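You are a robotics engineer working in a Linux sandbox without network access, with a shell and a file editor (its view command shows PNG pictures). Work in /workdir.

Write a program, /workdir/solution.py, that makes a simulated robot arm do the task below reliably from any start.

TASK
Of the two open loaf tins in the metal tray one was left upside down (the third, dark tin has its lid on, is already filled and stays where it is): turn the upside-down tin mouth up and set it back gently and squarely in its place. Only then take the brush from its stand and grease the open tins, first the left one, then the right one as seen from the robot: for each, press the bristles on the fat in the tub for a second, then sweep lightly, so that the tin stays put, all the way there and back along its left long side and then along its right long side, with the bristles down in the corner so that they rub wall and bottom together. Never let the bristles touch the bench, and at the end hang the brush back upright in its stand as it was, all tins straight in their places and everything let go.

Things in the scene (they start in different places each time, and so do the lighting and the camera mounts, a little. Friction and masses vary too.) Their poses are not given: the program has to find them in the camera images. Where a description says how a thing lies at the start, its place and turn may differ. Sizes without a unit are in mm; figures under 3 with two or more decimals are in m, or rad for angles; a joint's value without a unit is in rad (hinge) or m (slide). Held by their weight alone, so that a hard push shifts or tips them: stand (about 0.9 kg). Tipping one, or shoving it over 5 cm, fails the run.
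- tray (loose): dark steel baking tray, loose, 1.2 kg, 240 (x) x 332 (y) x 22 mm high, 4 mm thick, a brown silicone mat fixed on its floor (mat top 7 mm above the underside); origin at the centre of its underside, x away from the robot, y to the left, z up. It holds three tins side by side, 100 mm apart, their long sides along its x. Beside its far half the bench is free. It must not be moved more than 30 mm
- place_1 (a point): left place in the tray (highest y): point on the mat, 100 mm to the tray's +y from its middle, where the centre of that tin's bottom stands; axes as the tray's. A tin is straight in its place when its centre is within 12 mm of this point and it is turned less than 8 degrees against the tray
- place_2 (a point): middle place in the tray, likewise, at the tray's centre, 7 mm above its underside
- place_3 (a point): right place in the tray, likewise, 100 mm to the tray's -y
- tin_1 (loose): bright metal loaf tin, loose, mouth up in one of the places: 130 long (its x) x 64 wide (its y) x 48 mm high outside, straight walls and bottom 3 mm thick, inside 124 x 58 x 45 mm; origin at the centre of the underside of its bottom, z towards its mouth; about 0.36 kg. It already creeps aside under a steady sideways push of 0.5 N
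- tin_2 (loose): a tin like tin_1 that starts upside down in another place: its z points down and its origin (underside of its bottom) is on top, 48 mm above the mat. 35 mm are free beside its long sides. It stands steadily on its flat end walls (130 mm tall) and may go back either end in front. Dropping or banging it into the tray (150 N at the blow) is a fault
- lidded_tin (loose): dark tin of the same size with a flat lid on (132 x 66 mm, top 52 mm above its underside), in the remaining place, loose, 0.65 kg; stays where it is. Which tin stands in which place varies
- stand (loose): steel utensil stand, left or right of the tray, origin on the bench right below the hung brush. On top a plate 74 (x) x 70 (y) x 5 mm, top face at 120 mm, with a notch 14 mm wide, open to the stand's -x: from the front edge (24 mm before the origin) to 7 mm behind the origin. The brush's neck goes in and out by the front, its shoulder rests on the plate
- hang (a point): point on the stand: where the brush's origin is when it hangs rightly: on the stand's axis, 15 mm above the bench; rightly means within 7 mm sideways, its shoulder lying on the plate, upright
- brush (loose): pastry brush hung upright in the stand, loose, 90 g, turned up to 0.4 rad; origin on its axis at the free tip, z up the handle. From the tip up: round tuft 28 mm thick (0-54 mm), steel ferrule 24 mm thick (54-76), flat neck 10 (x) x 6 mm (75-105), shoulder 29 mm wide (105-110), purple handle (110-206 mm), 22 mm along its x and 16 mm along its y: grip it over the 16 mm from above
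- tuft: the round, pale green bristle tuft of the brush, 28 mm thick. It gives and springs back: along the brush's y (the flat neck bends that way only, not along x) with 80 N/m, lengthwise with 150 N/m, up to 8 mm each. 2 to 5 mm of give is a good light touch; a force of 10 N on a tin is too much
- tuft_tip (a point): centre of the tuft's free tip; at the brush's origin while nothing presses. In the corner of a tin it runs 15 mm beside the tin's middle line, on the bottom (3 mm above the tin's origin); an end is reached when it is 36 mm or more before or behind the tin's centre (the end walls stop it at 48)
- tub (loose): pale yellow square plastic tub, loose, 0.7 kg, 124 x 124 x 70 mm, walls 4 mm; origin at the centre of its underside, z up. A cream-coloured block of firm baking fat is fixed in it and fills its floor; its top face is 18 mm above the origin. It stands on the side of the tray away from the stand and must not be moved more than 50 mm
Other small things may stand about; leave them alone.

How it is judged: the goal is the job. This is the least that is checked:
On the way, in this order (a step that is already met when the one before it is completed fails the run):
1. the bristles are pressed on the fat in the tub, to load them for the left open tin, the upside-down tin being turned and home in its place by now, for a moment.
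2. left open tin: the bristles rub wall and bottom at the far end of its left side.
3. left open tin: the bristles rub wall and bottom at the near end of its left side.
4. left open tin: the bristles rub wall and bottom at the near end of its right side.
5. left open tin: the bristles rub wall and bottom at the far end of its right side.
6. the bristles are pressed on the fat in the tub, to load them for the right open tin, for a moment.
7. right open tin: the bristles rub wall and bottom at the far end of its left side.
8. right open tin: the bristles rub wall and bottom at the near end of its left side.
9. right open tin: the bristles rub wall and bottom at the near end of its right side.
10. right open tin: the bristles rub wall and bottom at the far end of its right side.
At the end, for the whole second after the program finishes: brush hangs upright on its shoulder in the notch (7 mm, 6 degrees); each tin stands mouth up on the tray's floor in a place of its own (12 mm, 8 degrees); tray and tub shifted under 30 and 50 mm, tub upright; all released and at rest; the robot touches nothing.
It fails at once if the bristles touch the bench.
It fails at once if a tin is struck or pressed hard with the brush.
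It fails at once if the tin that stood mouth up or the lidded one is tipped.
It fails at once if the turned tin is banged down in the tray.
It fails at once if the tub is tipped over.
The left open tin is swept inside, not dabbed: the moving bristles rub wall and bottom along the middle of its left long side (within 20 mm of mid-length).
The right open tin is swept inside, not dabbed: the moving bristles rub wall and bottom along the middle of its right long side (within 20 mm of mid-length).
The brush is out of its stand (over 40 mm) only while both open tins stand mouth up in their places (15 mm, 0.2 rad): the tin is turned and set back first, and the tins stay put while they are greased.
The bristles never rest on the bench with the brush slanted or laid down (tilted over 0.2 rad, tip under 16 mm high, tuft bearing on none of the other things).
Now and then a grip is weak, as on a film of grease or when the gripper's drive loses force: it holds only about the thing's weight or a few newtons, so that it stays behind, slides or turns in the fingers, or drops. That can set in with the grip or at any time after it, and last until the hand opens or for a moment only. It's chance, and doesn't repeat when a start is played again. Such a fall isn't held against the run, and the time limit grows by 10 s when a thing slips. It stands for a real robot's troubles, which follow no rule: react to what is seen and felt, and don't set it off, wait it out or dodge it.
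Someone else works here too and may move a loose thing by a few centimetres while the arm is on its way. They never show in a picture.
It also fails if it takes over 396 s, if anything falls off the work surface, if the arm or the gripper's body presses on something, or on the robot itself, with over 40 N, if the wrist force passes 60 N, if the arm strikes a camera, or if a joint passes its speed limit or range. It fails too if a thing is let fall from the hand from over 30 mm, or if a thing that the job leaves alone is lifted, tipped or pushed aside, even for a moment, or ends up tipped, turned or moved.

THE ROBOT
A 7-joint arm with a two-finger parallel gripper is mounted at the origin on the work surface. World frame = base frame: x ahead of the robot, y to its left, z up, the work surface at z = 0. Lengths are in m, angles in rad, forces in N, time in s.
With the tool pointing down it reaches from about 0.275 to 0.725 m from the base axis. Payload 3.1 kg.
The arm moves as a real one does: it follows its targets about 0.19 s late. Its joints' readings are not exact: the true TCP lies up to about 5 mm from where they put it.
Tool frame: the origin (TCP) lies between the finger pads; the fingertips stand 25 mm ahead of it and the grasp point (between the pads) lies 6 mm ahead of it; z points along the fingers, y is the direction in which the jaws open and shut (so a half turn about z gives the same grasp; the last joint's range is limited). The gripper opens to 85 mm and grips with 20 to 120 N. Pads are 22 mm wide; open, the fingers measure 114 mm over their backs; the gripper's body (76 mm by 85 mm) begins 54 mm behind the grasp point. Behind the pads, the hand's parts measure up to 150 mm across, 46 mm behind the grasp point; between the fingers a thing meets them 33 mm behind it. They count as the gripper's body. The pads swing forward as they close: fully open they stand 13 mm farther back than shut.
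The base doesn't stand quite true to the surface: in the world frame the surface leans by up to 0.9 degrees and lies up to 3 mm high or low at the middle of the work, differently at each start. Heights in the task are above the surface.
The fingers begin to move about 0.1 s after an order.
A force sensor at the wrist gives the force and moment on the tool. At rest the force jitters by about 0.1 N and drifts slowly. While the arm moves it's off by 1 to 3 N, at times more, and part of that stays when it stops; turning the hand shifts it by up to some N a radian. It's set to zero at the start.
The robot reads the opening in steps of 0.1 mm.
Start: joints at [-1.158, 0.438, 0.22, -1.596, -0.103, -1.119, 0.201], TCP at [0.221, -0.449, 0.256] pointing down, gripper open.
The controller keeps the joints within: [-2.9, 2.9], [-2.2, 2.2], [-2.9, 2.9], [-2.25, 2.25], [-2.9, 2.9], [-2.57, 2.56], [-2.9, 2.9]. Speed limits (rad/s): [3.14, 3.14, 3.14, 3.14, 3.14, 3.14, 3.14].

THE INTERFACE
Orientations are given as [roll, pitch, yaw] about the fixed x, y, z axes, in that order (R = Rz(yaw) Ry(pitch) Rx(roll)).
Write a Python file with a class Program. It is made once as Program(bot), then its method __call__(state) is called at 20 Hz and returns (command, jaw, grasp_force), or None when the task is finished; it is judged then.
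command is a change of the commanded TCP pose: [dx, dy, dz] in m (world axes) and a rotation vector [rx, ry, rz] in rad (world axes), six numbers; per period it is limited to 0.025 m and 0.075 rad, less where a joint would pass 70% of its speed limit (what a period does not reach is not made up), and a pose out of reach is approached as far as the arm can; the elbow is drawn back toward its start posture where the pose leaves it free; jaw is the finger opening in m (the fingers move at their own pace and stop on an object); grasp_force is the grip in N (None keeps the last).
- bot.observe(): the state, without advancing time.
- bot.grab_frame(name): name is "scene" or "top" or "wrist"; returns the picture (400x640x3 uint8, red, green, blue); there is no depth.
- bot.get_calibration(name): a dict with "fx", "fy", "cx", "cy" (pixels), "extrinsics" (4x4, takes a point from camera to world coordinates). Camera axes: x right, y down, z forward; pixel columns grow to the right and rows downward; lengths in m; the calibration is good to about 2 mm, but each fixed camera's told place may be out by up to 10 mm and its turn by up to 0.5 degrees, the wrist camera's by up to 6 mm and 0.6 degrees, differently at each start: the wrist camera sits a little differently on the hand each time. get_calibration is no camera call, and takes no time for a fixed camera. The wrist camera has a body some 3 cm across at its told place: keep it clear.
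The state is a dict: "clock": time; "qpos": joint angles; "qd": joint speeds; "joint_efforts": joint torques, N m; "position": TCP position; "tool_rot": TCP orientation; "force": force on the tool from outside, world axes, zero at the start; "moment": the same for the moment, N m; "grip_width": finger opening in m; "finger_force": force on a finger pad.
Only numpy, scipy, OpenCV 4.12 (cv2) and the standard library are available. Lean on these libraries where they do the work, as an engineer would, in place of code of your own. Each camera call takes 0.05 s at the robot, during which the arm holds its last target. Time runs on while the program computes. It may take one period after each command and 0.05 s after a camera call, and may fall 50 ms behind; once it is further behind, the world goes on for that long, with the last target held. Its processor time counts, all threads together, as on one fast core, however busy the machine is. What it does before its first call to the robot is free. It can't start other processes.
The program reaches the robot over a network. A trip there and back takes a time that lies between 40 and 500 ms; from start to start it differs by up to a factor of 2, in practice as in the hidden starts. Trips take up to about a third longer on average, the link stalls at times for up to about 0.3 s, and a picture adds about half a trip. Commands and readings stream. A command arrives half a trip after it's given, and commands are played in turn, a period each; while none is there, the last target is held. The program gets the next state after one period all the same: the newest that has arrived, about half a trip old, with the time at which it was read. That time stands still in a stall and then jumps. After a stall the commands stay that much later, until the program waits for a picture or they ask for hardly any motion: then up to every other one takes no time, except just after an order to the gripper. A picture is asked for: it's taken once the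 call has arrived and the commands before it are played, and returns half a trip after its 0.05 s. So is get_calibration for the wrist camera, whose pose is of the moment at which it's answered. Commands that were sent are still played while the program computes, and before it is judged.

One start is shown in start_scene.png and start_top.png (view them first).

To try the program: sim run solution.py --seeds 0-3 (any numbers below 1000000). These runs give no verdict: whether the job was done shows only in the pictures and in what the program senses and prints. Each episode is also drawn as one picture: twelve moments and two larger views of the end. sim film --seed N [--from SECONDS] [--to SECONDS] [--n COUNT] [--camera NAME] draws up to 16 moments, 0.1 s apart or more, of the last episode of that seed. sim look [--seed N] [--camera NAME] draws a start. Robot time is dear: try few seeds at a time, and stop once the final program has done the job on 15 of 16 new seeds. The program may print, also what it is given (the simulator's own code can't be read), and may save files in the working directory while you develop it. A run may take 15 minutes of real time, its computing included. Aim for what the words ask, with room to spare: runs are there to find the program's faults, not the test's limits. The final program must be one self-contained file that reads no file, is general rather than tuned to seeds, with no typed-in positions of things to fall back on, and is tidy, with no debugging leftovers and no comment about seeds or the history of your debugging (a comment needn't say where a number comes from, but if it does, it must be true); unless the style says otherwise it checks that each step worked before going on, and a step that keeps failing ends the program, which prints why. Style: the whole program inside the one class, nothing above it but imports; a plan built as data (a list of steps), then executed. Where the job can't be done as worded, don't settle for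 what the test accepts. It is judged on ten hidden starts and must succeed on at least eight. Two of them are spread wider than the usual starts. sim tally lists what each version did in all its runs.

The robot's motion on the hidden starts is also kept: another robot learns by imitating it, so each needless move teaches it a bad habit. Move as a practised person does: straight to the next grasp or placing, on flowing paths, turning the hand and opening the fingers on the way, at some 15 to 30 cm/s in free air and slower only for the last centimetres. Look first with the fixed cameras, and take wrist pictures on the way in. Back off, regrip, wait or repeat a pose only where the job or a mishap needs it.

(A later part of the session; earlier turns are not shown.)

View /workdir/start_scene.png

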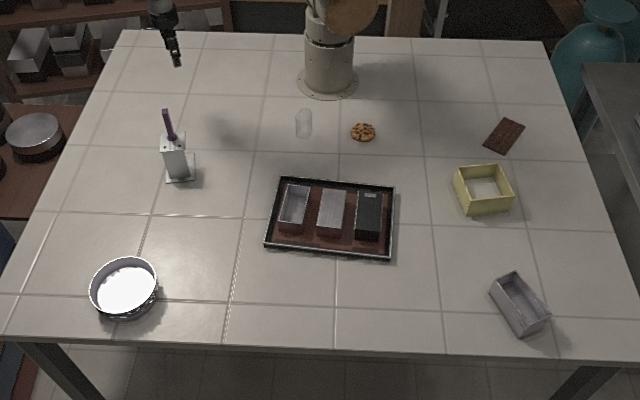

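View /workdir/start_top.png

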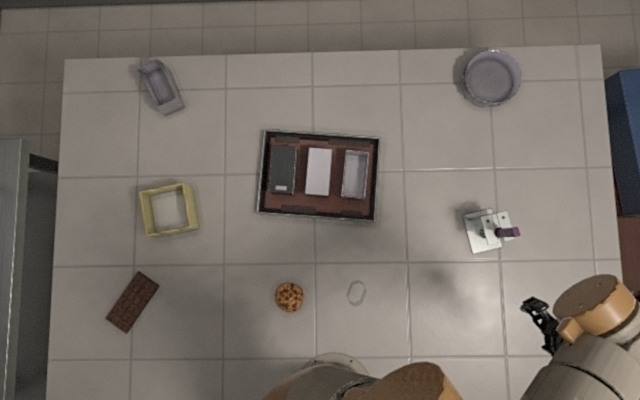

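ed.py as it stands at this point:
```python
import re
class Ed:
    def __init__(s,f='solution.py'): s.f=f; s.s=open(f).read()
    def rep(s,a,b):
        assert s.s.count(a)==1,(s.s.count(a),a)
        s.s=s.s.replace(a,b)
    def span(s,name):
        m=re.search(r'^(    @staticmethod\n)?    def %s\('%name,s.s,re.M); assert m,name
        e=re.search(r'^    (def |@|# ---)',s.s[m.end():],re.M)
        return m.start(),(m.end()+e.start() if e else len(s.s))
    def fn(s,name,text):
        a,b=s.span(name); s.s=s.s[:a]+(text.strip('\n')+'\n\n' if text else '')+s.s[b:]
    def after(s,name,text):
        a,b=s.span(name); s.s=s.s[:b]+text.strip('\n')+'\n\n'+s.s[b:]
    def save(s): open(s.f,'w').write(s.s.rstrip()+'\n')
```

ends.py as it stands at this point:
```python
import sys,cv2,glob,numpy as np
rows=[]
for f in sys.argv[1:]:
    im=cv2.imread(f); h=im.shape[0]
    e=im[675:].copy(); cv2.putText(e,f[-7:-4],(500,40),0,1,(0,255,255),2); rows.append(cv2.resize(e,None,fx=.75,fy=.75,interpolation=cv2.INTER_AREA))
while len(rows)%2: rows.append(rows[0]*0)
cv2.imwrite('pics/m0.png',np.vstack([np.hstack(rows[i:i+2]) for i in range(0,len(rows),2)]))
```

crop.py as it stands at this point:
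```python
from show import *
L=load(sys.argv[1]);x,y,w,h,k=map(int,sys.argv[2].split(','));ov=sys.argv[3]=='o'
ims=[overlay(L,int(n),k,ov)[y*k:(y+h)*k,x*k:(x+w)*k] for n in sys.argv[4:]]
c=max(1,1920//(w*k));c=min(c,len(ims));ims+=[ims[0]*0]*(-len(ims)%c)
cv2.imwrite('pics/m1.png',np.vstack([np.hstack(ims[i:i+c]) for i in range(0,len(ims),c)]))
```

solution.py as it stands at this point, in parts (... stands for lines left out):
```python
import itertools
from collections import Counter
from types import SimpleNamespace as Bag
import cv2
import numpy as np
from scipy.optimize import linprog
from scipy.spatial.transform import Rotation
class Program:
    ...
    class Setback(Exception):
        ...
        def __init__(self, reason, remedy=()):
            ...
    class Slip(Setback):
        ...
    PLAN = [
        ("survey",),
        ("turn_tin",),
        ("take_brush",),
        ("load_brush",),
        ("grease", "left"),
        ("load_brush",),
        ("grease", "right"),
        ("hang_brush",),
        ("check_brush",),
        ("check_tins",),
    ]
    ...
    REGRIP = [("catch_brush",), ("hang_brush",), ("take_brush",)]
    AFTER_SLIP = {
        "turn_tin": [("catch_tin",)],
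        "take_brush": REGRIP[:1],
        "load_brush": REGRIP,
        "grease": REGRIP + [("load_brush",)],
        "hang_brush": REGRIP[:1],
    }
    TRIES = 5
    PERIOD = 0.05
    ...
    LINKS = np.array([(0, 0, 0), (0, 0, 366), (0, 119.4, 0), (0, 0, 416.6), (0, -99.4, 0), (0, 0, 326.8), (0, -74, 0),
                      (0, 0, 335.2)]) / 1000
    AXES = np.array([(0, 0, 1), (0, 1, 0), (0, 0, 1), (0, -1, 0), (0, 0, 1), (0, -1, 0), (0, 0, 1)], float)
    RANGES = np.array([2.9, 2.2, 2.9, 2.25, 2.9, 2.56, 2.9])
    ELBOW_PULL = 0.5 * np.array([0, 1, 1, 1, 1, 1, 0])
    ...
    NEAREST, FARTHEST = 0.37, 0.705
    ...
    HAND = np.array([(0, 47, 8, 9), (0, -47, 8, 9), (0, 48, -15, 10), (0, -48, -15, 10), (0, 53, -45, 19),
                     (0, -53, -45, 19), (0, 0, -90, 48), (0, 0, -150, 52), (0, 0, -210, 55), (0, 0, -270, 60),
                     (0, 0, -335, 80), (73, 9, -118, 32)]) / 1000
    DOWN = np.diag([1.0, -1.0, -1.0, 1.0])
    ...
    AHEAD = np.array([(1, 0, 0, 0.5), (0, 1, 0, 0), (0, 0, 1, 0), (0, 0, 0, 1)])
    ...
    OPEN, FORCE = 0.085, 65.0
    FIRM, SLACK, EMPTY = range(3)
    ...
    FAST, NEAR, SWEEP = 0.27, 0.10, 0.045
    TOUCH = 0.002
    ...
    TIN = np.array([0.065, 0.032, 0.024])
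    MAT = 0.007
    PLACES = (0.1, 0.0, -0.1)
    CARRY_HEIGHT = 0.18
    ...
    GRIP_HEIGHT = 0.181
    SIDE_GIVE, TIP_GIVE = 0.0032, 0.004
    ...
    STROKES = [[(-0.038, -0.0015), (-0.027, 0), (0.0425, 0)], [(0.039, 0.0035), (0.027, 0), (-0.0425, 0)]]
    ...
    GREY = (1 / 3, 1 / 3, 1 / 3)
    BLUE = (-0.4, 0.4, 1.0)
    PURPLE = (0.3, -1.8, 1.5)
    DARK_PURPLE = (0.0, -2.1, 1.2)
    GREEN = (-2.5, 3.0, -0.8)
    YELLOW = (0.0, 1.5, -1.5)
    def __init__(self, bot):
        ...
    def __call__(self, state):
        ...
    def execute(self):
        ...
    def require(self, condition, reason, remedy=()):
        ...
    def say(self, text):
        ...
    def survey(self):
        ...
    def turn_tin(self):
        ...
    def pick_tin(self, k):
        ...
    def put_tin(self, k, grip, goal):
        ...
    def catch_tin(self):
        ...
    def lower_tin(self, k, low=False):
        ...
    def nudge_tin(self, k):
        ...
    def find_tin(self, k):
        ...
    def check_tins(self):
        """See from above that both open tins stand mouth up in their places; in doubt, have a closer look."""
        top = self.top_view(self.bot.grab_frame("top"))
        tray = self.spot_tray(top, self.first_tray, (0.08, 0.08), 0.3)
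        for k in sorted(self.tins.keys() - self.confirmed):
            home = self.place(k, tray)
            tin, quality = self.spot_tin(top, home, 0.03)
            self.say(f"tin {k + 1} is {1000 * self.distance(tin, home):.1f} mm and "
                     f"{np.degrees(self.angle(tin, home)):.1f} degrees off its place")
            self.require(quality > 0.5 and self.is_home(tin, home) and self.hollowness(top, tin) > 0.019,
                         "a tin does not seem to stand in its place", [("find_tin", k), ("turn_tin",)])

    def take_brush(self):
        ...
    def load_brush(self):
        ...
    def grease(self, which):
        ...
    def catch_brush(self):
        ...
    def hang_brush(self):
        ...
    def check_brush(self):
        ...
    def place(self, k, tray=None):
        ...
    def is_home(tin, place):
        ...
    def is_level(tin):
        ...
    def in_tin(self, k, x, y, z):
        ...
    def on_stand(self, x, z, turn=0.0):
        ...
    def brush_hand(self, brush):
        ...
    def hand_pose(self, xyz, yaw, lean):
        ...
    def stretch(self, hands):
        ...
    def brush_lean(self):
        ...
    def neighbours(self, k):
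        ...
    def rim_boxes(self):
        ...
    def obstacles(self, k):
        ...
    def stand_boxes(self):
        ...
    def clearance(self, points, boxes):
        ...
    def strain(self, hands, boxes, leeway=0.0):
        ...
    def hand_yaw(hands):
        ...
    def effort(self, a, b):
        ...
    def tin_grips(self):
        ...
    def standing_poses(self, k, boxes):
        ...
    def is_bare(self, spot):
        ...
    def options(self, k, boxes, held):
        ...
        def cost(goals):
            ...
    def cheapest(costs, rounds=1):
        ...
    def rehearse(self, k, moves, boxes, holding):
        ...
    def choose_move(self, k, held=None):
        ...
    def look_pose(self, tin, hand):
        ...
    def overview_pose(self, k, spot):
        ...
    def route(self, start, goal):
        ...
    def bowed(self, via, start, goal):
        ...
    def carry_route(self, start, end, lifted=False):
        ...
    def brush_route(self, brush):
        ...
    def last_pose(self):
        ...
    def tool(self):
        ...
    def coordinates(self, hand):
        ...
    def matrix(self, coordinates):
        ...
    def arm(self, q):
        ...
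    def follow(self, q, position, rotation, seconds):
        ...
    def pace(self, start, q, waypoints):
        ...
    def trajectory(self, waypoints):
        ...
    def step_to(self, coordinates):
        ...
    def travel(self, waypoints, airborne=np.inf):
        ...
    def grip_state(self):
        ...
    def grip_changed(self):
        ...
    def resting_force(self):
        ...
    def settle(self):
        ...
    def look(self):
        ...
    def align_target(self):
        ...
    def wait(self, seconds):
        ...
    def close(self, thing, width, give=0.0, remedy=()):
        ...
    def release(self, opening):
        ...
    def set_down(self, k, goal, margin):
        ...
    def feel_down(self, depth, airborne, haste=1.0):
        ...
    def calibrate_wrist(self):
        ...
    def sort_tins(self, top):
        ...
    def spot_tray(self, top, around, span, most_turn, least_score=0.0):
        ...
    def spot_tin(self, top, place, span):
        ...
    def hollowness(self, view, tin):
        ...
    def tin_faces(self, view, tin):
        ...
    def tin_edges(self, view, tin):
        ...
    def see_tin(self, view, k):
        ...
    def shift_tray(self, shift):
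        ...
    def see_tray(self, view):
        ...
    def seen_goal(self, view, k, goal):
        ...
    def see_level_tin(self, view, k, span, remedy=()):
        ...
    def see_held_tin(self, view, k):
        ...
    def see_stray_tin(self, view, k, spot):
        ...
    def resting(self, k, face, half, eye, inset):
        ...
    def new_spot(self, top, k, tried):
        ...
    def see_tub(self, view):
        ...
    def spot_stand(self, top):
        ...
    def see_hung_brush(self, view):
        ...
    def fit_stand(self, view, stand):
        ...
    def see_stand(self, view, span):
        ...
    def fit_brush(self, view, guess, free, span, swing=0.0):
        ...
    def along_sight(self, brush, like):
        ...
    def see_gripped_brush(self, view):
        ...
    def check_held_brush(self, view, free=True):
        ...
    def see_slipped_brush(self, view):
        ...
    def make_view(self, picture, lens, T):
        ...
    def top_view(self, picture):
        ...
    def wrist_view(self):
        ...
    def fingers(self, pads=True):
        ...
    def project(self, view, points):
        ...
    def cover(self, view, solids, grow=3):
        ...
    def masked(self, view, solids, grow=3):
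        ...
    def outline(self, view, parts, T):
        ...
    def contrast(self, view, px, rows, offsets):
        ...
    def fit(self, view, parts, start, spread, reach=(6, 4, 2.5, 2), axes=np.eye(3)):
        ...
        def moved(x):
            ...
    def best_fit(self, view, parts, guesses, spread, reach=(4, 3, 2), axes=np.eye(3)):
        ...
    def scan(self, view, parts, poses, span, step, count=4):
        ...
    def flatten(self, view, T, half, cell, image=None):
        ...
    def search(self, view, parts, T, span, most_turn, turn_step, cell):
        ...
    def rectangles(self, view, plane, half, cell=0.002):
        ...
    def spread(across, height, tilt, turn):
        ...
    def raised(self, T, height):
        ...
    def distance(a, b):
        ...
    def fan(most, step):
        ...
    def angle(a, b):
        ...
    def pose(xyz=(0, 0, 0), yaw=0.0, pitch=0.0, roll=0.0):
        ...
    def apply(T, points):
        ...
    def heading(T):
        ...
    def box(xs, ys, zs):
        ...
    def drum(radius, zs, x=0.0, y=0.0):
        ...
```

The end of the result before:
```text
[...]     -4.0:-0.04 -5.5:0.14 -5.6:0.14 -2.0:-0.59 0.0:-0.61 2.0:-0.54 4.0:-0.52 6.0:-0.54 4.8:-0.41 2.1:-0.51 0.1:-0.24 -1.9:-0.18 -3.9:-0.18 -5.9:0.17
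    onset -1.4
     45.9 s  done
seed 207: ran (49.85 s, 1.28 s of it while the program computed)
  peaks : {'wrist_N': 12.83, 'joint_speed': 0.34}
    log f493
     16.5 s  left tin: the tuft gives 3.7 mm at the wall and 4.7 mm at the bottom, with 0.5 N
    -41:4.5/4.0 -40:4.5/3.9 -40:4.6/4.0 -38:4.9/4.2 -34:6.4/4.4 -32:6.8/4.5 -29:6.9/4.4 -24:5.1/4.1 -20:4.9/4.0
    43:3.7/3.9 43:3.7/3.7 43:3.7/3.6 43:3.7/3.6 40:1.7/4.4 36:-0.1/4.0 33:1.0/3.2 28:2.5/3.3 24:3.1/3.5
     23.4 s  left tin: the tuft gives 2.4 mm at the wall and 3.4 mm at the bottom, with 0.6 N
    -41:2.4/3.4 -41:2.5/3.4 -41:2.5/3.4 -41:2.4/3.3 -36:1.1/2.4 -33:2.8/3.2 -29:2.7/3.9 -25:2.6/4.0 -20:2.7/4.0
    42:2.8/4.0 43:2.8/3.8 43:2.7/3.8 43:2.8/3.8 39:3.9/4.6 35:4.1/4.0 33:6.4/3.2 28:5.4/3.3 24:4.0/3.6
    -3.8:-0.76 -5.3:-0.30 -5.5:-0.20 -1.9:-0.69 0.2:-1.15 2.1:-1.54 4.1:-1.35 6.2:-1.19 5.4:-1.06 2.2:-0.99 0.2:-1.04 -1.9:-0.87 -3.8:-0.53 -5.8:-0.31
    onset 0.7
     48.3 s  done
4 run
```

```bash
cd /workdir && cat > e14.py <<'E'
from ed import Ed
e=Ed()
e.rep('''        tray = self.spot_tray(top, self.first_tray, (0.08, 0.08), 0.3)
''','''        tray = self.spot_tray(top, self.first_tray, (0.08, 0.08), 0.3)
        self.say(f"the tray is {1000 * self.distance(tray, self.first_tray):.1f} mm from where it started")
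''')
e.save()
E
python3 e14.py; awk 'length>120' solution.py; cat > diffs.py <<'E'
import sys,cv2,numpy as np
T=[]
for f in sys.argv[1:]:
    im=cv2.imread(f); a,b=[cv2.cvtColor(x,cv2.COLOR_BGR2GRAY) for x in (im[:225,:300],im[450:675,900:])]
    t=cv2.resize(np.dstack([b,b,a])[40:200],None,fx=1.6,fy=1.6,interpolation=cv2.INTER_CUBIC); cv2.putText(t,f[-7:-4],(5,245),0,.8,(0,255,255),2); T.append(t)
T+=[T[0]*0]*(-len(T)%4); cv2.imwrite('pics/m1.png',np.vstack([np.hstack(T[i:i+4]) for i in range(0,len(T),4)]))
E
ls pics/film_*_20?.png; python3 diffs.py pics/film_79_10?.png pics/film_85_10?.png pics/film_90_1??.png pics/film_96_11?.png $(for n in 200 201 202 203 204 205 206 207; do ls -tr pics/film_*_$n.png | head -1; done)
```

View /workdir/pics/m1.png

```text
pics/film_105_200.png
pics/film_105_201.png
pics/film_105_202.png
pics/film_105_203.png
pics/film_109_204.png
pics/film_109_205.png
pics/film_109_206.png
pics/film_109_207.png
pics/film_113_202.png
pics/film_113_205.png
pics/film_113_206.png
pics/film_113_207.png
pics/film_117_200.png
pics/film_117_202.png
pics/film_117_205.png
pics/film_117_207.png
```

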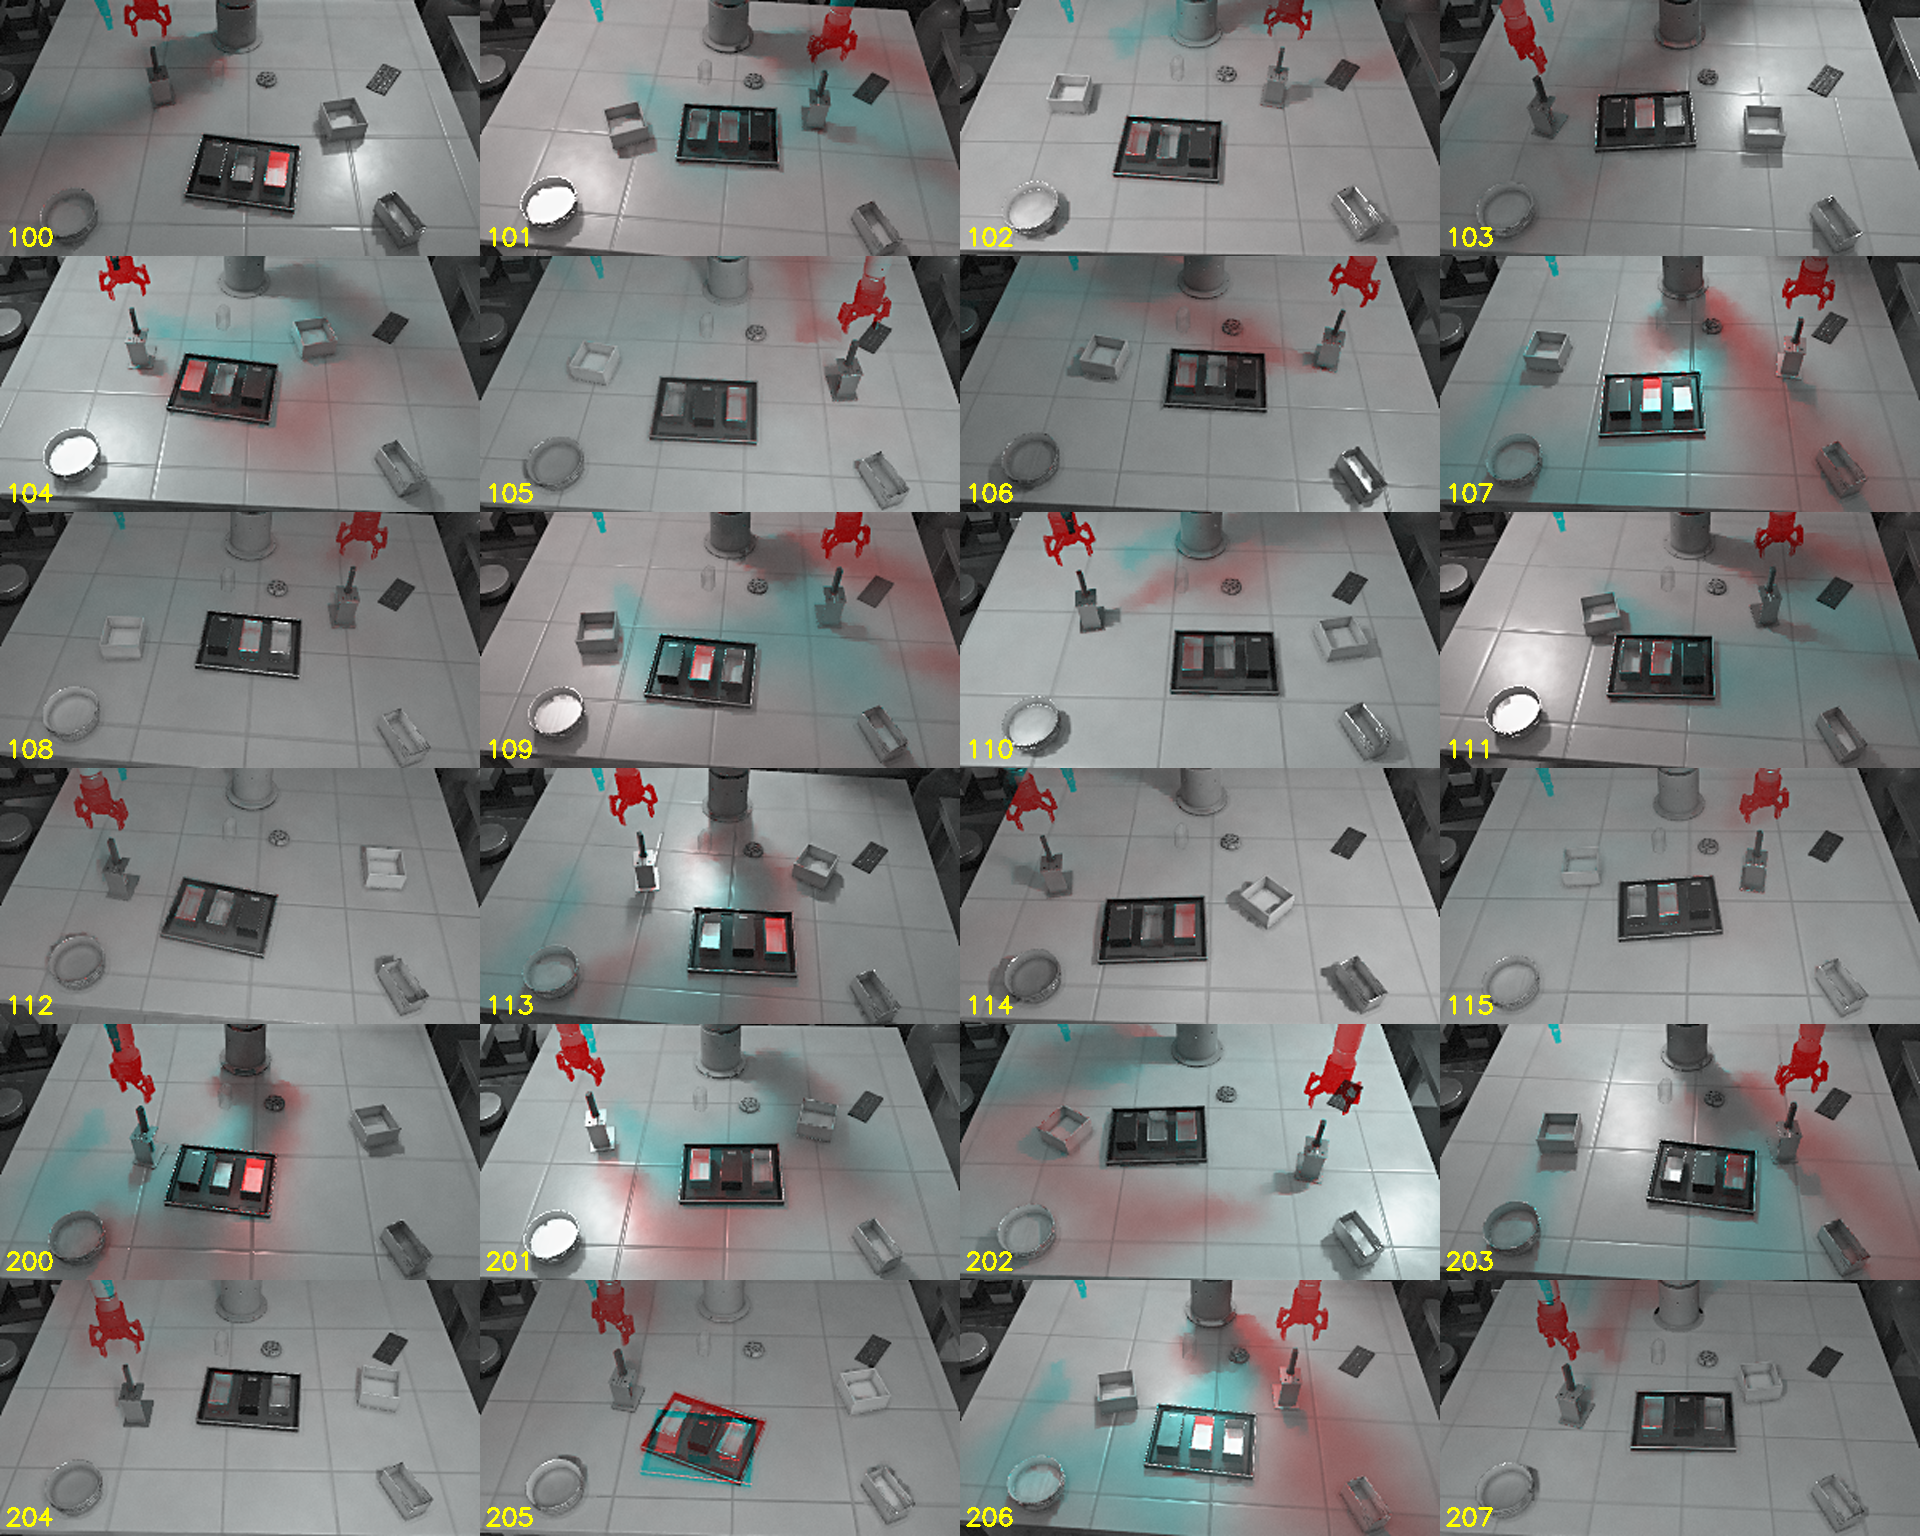

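```bash
cd /workdir && md5sum solution.py; rm -f final.txt; for s in 205,300,301,302 303-306; do sim run solution.py --seeds $s | tee -a final.txt | sed 's/(forces smoothed.*limit)//' | grep -v -e drawn -e printed; done; F=$(grep -o '/workdir/pics/film.*png' final.txt); python3 ends.py $F; python3 diffs.py $F
```

View /workdir/pics/m1.png

View /workdir/pics/m0.png

```text
8d6c6ba1400b31fda5abe342f33f9c98  solution.py
seed 205: ran (127.22 s, 6.72 s of it while the program computed)
  peaks : {'wrist_N': 28.62, 'joint_speed': 0.51}
     29.7 s  the tray is 0.4 mm from where it started
     29.7 s  tin 1 is 2.3 mm and 1.4 degrees off its place
     29.7 s  tin 3 is 12.8 mm and 0.3 degrees off its place
     29.7 s  setback in take_brush: a tin does not seem to stand in its place
     35.5 s  the tray is 0.4 mm from where it started
     35.5 s  tin 1 is 2.4 mm and 1.1 degrees off its place
     48.7 s  the bristles press on the fat with 0.4 N
     54.4 s  left tin: the tuft gives 1.1 mm at the wall and 3.7 mm at the bottom, with 0.6 N
     61.0 s  left tin: the tuft gives 1.9 mm at the wall and 3.8 mm at the bottom, with 0.7 N
     72.2 s  the bristles press on the fat with 0.7 N
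     78.3 s  setback in grease: the brush has moved in the fingers
     81.8 s  setback in hang_brush: the brush has moved in the fingers
     87.3 s  the tray is 0.4 mm from where it started
     87.3 s  tin 1 is 2.5 mm and 1.3 degrees off its place
    100.4 s  the bristles press on the fat with 0.5 N
    106.5 s  right tin: the tuft gives 1.3 mm at the wall and 3.6 mm at the bottom, with 0.2 N
    113.1 s  right tin: the tuft gives 2.5 mm at the wall and 3.9 mm at the bottom, with 0.5 N
    125.3 s  the brush hangs 0.8 mm off its place
    125.3 s  the tray is 0.5 mm from where it started
    125.3 s  tin 1 is 2.5 mm and 1.7 degrees off its place
    125.3 s  done
seed 300: ran (98.21 s, 3.99 s of it while the program computed)
  peaks : {'wrist_N': 26.39, 'joint_speed': 0.54}
     31.7 s  the tray is 1.0 mm from where it started
     31.7 s  tin 1 is 1.6 mm and 0.8 degrees off its place
     31.7 s  tin 2 is 0.7 mm and 0.7 degrees off its place
     45.6 s  the bristles press on the fat with 0.6 N
     51.5 s  left tin: the tuft gives 1.7 mm at the wall and 4.4 mm at the bottom, with 1.0 N
     58.8 s  left tin: the tuft gives 2.8 mm at the wall and 3.6 mm at the bottom, with 0.8 N
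     70.1 s  the bristles press on the fat with 0.6 N
     75.6 s  right tin: the tuft gives 2.2 mm at the wall and 3.6 mm at the bottom, with 0.4 N
     82.5 s  right tin: the tuft gives 2.4 mm at the wall and 3.6 mm at the bottom, with 0.3 N
     95.8 s  the brush hangs 2.9 mm off its place
     95.8 s  the tray is 1.0 mm from where it started
     95.8 s  tin 1 is 1.5 mm and 0.6 degrees off its place
     95.8 s  tin 2 is 0.8 mm and 0.5 degrees off its place
     95.8 s  done
seed 301: ran (90.69 s, 3.92 s of it while the program computed)
  peaks : {'wrist_N': 19.67, 'joint_speed': 0.5}
     29.2 s  the tray is 1.3 mm from where it started
     29.2 s  tin 1 is 5.2 mm and 2.5 degrees off its place
     29.2 s  tin 2 is 0.8 mm and 0.1 degrees off its place
     41.1 s  the bristles press on the fat with 0.2 N
     46.5 s  left tin: the tuft gives 1.7 mm at the wall and 4.0 mm at the bottom, with 1.3 N
     53.1 s  left tin: the tuft gives 2.9 mm at the wall and 4.2 mm at the bottom, with 1.1 N
     63.9 s  the bristles press on the fat with 0.6 N
     68.9 s  right tin: the tuft gives 1.3 mm at the wall and 3.7 mm at the bottom, with 0.8 N
     75.6 s  right tin: the tuft gives 2.8 mm at the wall and 4.3 mm at the bottom, with 0.5 N
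     88.5 s  the brush hangs 1.1 mm off its place
     88.5 s  the tray is 1.3 mm from where it started
     88.5 s  tin 1 is 5.1 mm and 2.4 degrees off its place
     88.5 s  tin 2 is 0.8 mm and 0.1 degrees off its place
     88.5 s  done
seed 302: ran (104.89 s, 4.64 s of it while the program computed)
  peaks : {'wrist_N': 12.8, 'joint_speed': 0.58}
     22.8 s  setback in turn_tin: the grip gives way
     41.9 s  the tray is 1.2 mm from where it started
     41.9 s  tin 2 is 2.1 mm and 0.6 degrees off its place
     41.9 s  tin 3 is 3.2 mm and 0.2 degrees off its place
     54.5 s  the bristles press on the fat with 1.2 N
     59.9 s  left tin: the tuft gives 1.2 mm at the wall and 4.3 mm at the bottom, with 0.6 N
     66.7 s  left tin: the tuft gives 2.1 mm at the wall and 2.9 mm at the bottom, with 0.4 N
     77.7 s  the bristles press on the fat with 1.1 N
     82.7 s  right tin: the tuft gives 0.8 mm at the wall and 3.8 mm at the bottom, with 0.4 N
     89.5 s  right tin: the tuft gives 1.9 mm at the wall and 2.9 mm at the bottom, with 0.4 N
    102.6 s  the brush hangs 2.5 mm off its place
    102.6 s  the tray is 1.3 mm from where it started
    102.6 s  tin 2 is 2.1 mm and 0.6 degrees off its place
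    102.6 s  tin 3 is 3.2 mm and 0.2 degrees off its place
    102.6 s  done
4 run
seed 303: ran (97.8 s, 3.62 s of it while the program computed)
  peaks : {'wrist_N': 21.48, 'joint_speed': 0.5}
     32.9 s  the tray is 1.3 mm from where it started
     32.9 s  tin 1 is 4.3 mm and 0.6 degrees off its place
     32.9 s  tin 2 is 1.7 mm and 0.4 degrees off its place
     46.1 s  the bristles press on the fat with 1.1 N
     51.9 s  left tin: the tuft gives 3.7 mm at the wall and 3.9 mm at the bottom, with 0.6 N
     58.8 s  left tin: the tuft gives 2.9 mm at the wall and 3.2 mm at the bottom, with 0.5 N
     69.6 s  the bristles press on the fat with 0.9 N
     75.3 s  right tin: the tuft gives 3.1 mm at the wall and 3.8 mm at the bottom, with 0.6 N
     82.1 s  right tin: the tuft gives 2.8 mm at the wall and 3.4 mm at the bottom, with 0.6 N
     95.4 s  the brush hangs 2.3 mm off its place
     95.4 s  the tray is 1.1 mm from where it started
     95.4 s  tin 1 is 4.1 mm and 0.4 degrees off its place
     95.4 s  tin 2 is 1.3 mm and 0.5 degrees off its place
     95.4 s  done
seed 304: ran (98.82 s, 8.23 s of it while the program computed)
  peaks : {'wrist_N': 27.59, 'joint_speed': 0.5}
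     34.0 s  the tray is 0.7 mm from where it started
     34.0 s  tin 1 is 5.4 mm and 0.4 degrees off its place
     34.0 s  tin 3 is 2.9 mm and 1.5 degrees off its place
     47.3 s  the bristles press on the fat with 0.6 N
     53.1 s  left tin: the tuft gives 1.6 mm at the wall and 3.5 mm at the bottom, with 0.3 N
     60.0 s  left tin: the tuft gives 2.4 mm at the wall and 3.1 mm at the bottom, with 0.4 N
     71.4 s  the bristles press on the fat with 0.6 N
     76.2 s  right tin: the tuft gives 2.6 mm at the wall and 3.3 mm at the bottom, with 0.3 N
     83.1 s  right tin: the tuft gives 2.6 mm at the wall and 3.7 mm at the bottom, with 0.5 N
     96.5 s  the brush hangs 0.6 mm off its place
     96.5 s  the tray is 0.7 mm from where it started
     96.5 s  tin 1 is 5.3 mm and 0.4 degrees off its place
     96.5 s  tin 3 is 2.9 mm and 1.4 degrees off its place
     96.5 s  done
seed 305: ran (100.95 s, 3.77 s of it while the program computed)
  peaks : {'wrist_N': 12.75, 'joint_speed': 0.51}
     12.3 s  setback in turn_tin: the grip gives way
     34.8 s  the tray is 1.1 mm from where it started
     34.8 s  tin 2 is 6.0 mm and 0.8 degrees off its place
     34.8 s  tin 3 is 4.4 mm and 0.9 degrees off its place
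     48.5 s  the bristles press on the fat with 0.7 N
     54.2 s  left tin: the tuft gives 0.8 mm at the wall and 3.4 mm at the bottom, with 0.3 N
     61.1 s  left tin: the tuft gives 2.5 mm at the wall and 3.7 mm at the bottom, with 0.3 N
     72.4 s  the bristles press on the fat with 0.5 N
     78.3 s  right tin: the tuft gives 0.6 mm at the wall and 3.7 mm at the bottom, with 0.4 N
     85.2 s  right tin: the tuft gives 2.9 mm at the wall and 4.1 mm at the bottom, with 0.5 N
     98.6 s  the brush hangs 0.9 mm off its place
     98.6 s  the tray is 1.1 mm from where it started
     98.6 s  tin 2 is 6.0 mm and 0.9 degrees off its place
     98.6 s  tin 3 is 4.5 mm and 1.0 degrees off its place
     98.6 s  done
seed 306: ran (101.27 s, 5.52 s of it while the program computed)
  peaks : {'wrist_N': 30.05, 'joint_speed': 0.47}
     33.1 s  the tray is 1.3 mm from where it started
     33.1 s  tin 1 is 5.8 mm and 1.2 degrees off its place
     33.1 s  tin 3 is 0.9 mm and 0.6 degrees off its place
     46.4 s  the bristles press on the fat with 0.2 N
     48.0 s  the bristles press on the fat with 0.2 N
     49.6 s  the bristles press on the fat with 0.6 N
     55.4 s  left tin: the tuft gives 2.0 mm at the wall and 3.3 mm at the bottom, with 0.0 N
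     62.1 s  left tin: the tuft gives 2.5 mm at the wall and 3.1 mm at the bottom, with 0.4 N
     73.8 s  the bristles press on the fat with 0.3 N
     78.7 s  right tin: the tuft gives 2.7 mm at the wall and 2.8 mm at the bottom, with 1.2 N
     85.4 s  right tin: the tuft gives 2.7 mm at the wall and 3.3 mm at the bottom, with 0.8 N
     99.0 s  the brush hangs 1.4 mm off its place
     99.0 s  the tray is 1.3 mm from where it started
     99.0 s  tin 1 is 5.8 mm and 1.3 degrees off its place
     99.0 s  tin 3 is 0.9 mm and 0.7 degrees off its place
     99.0 s  done
4 run
```

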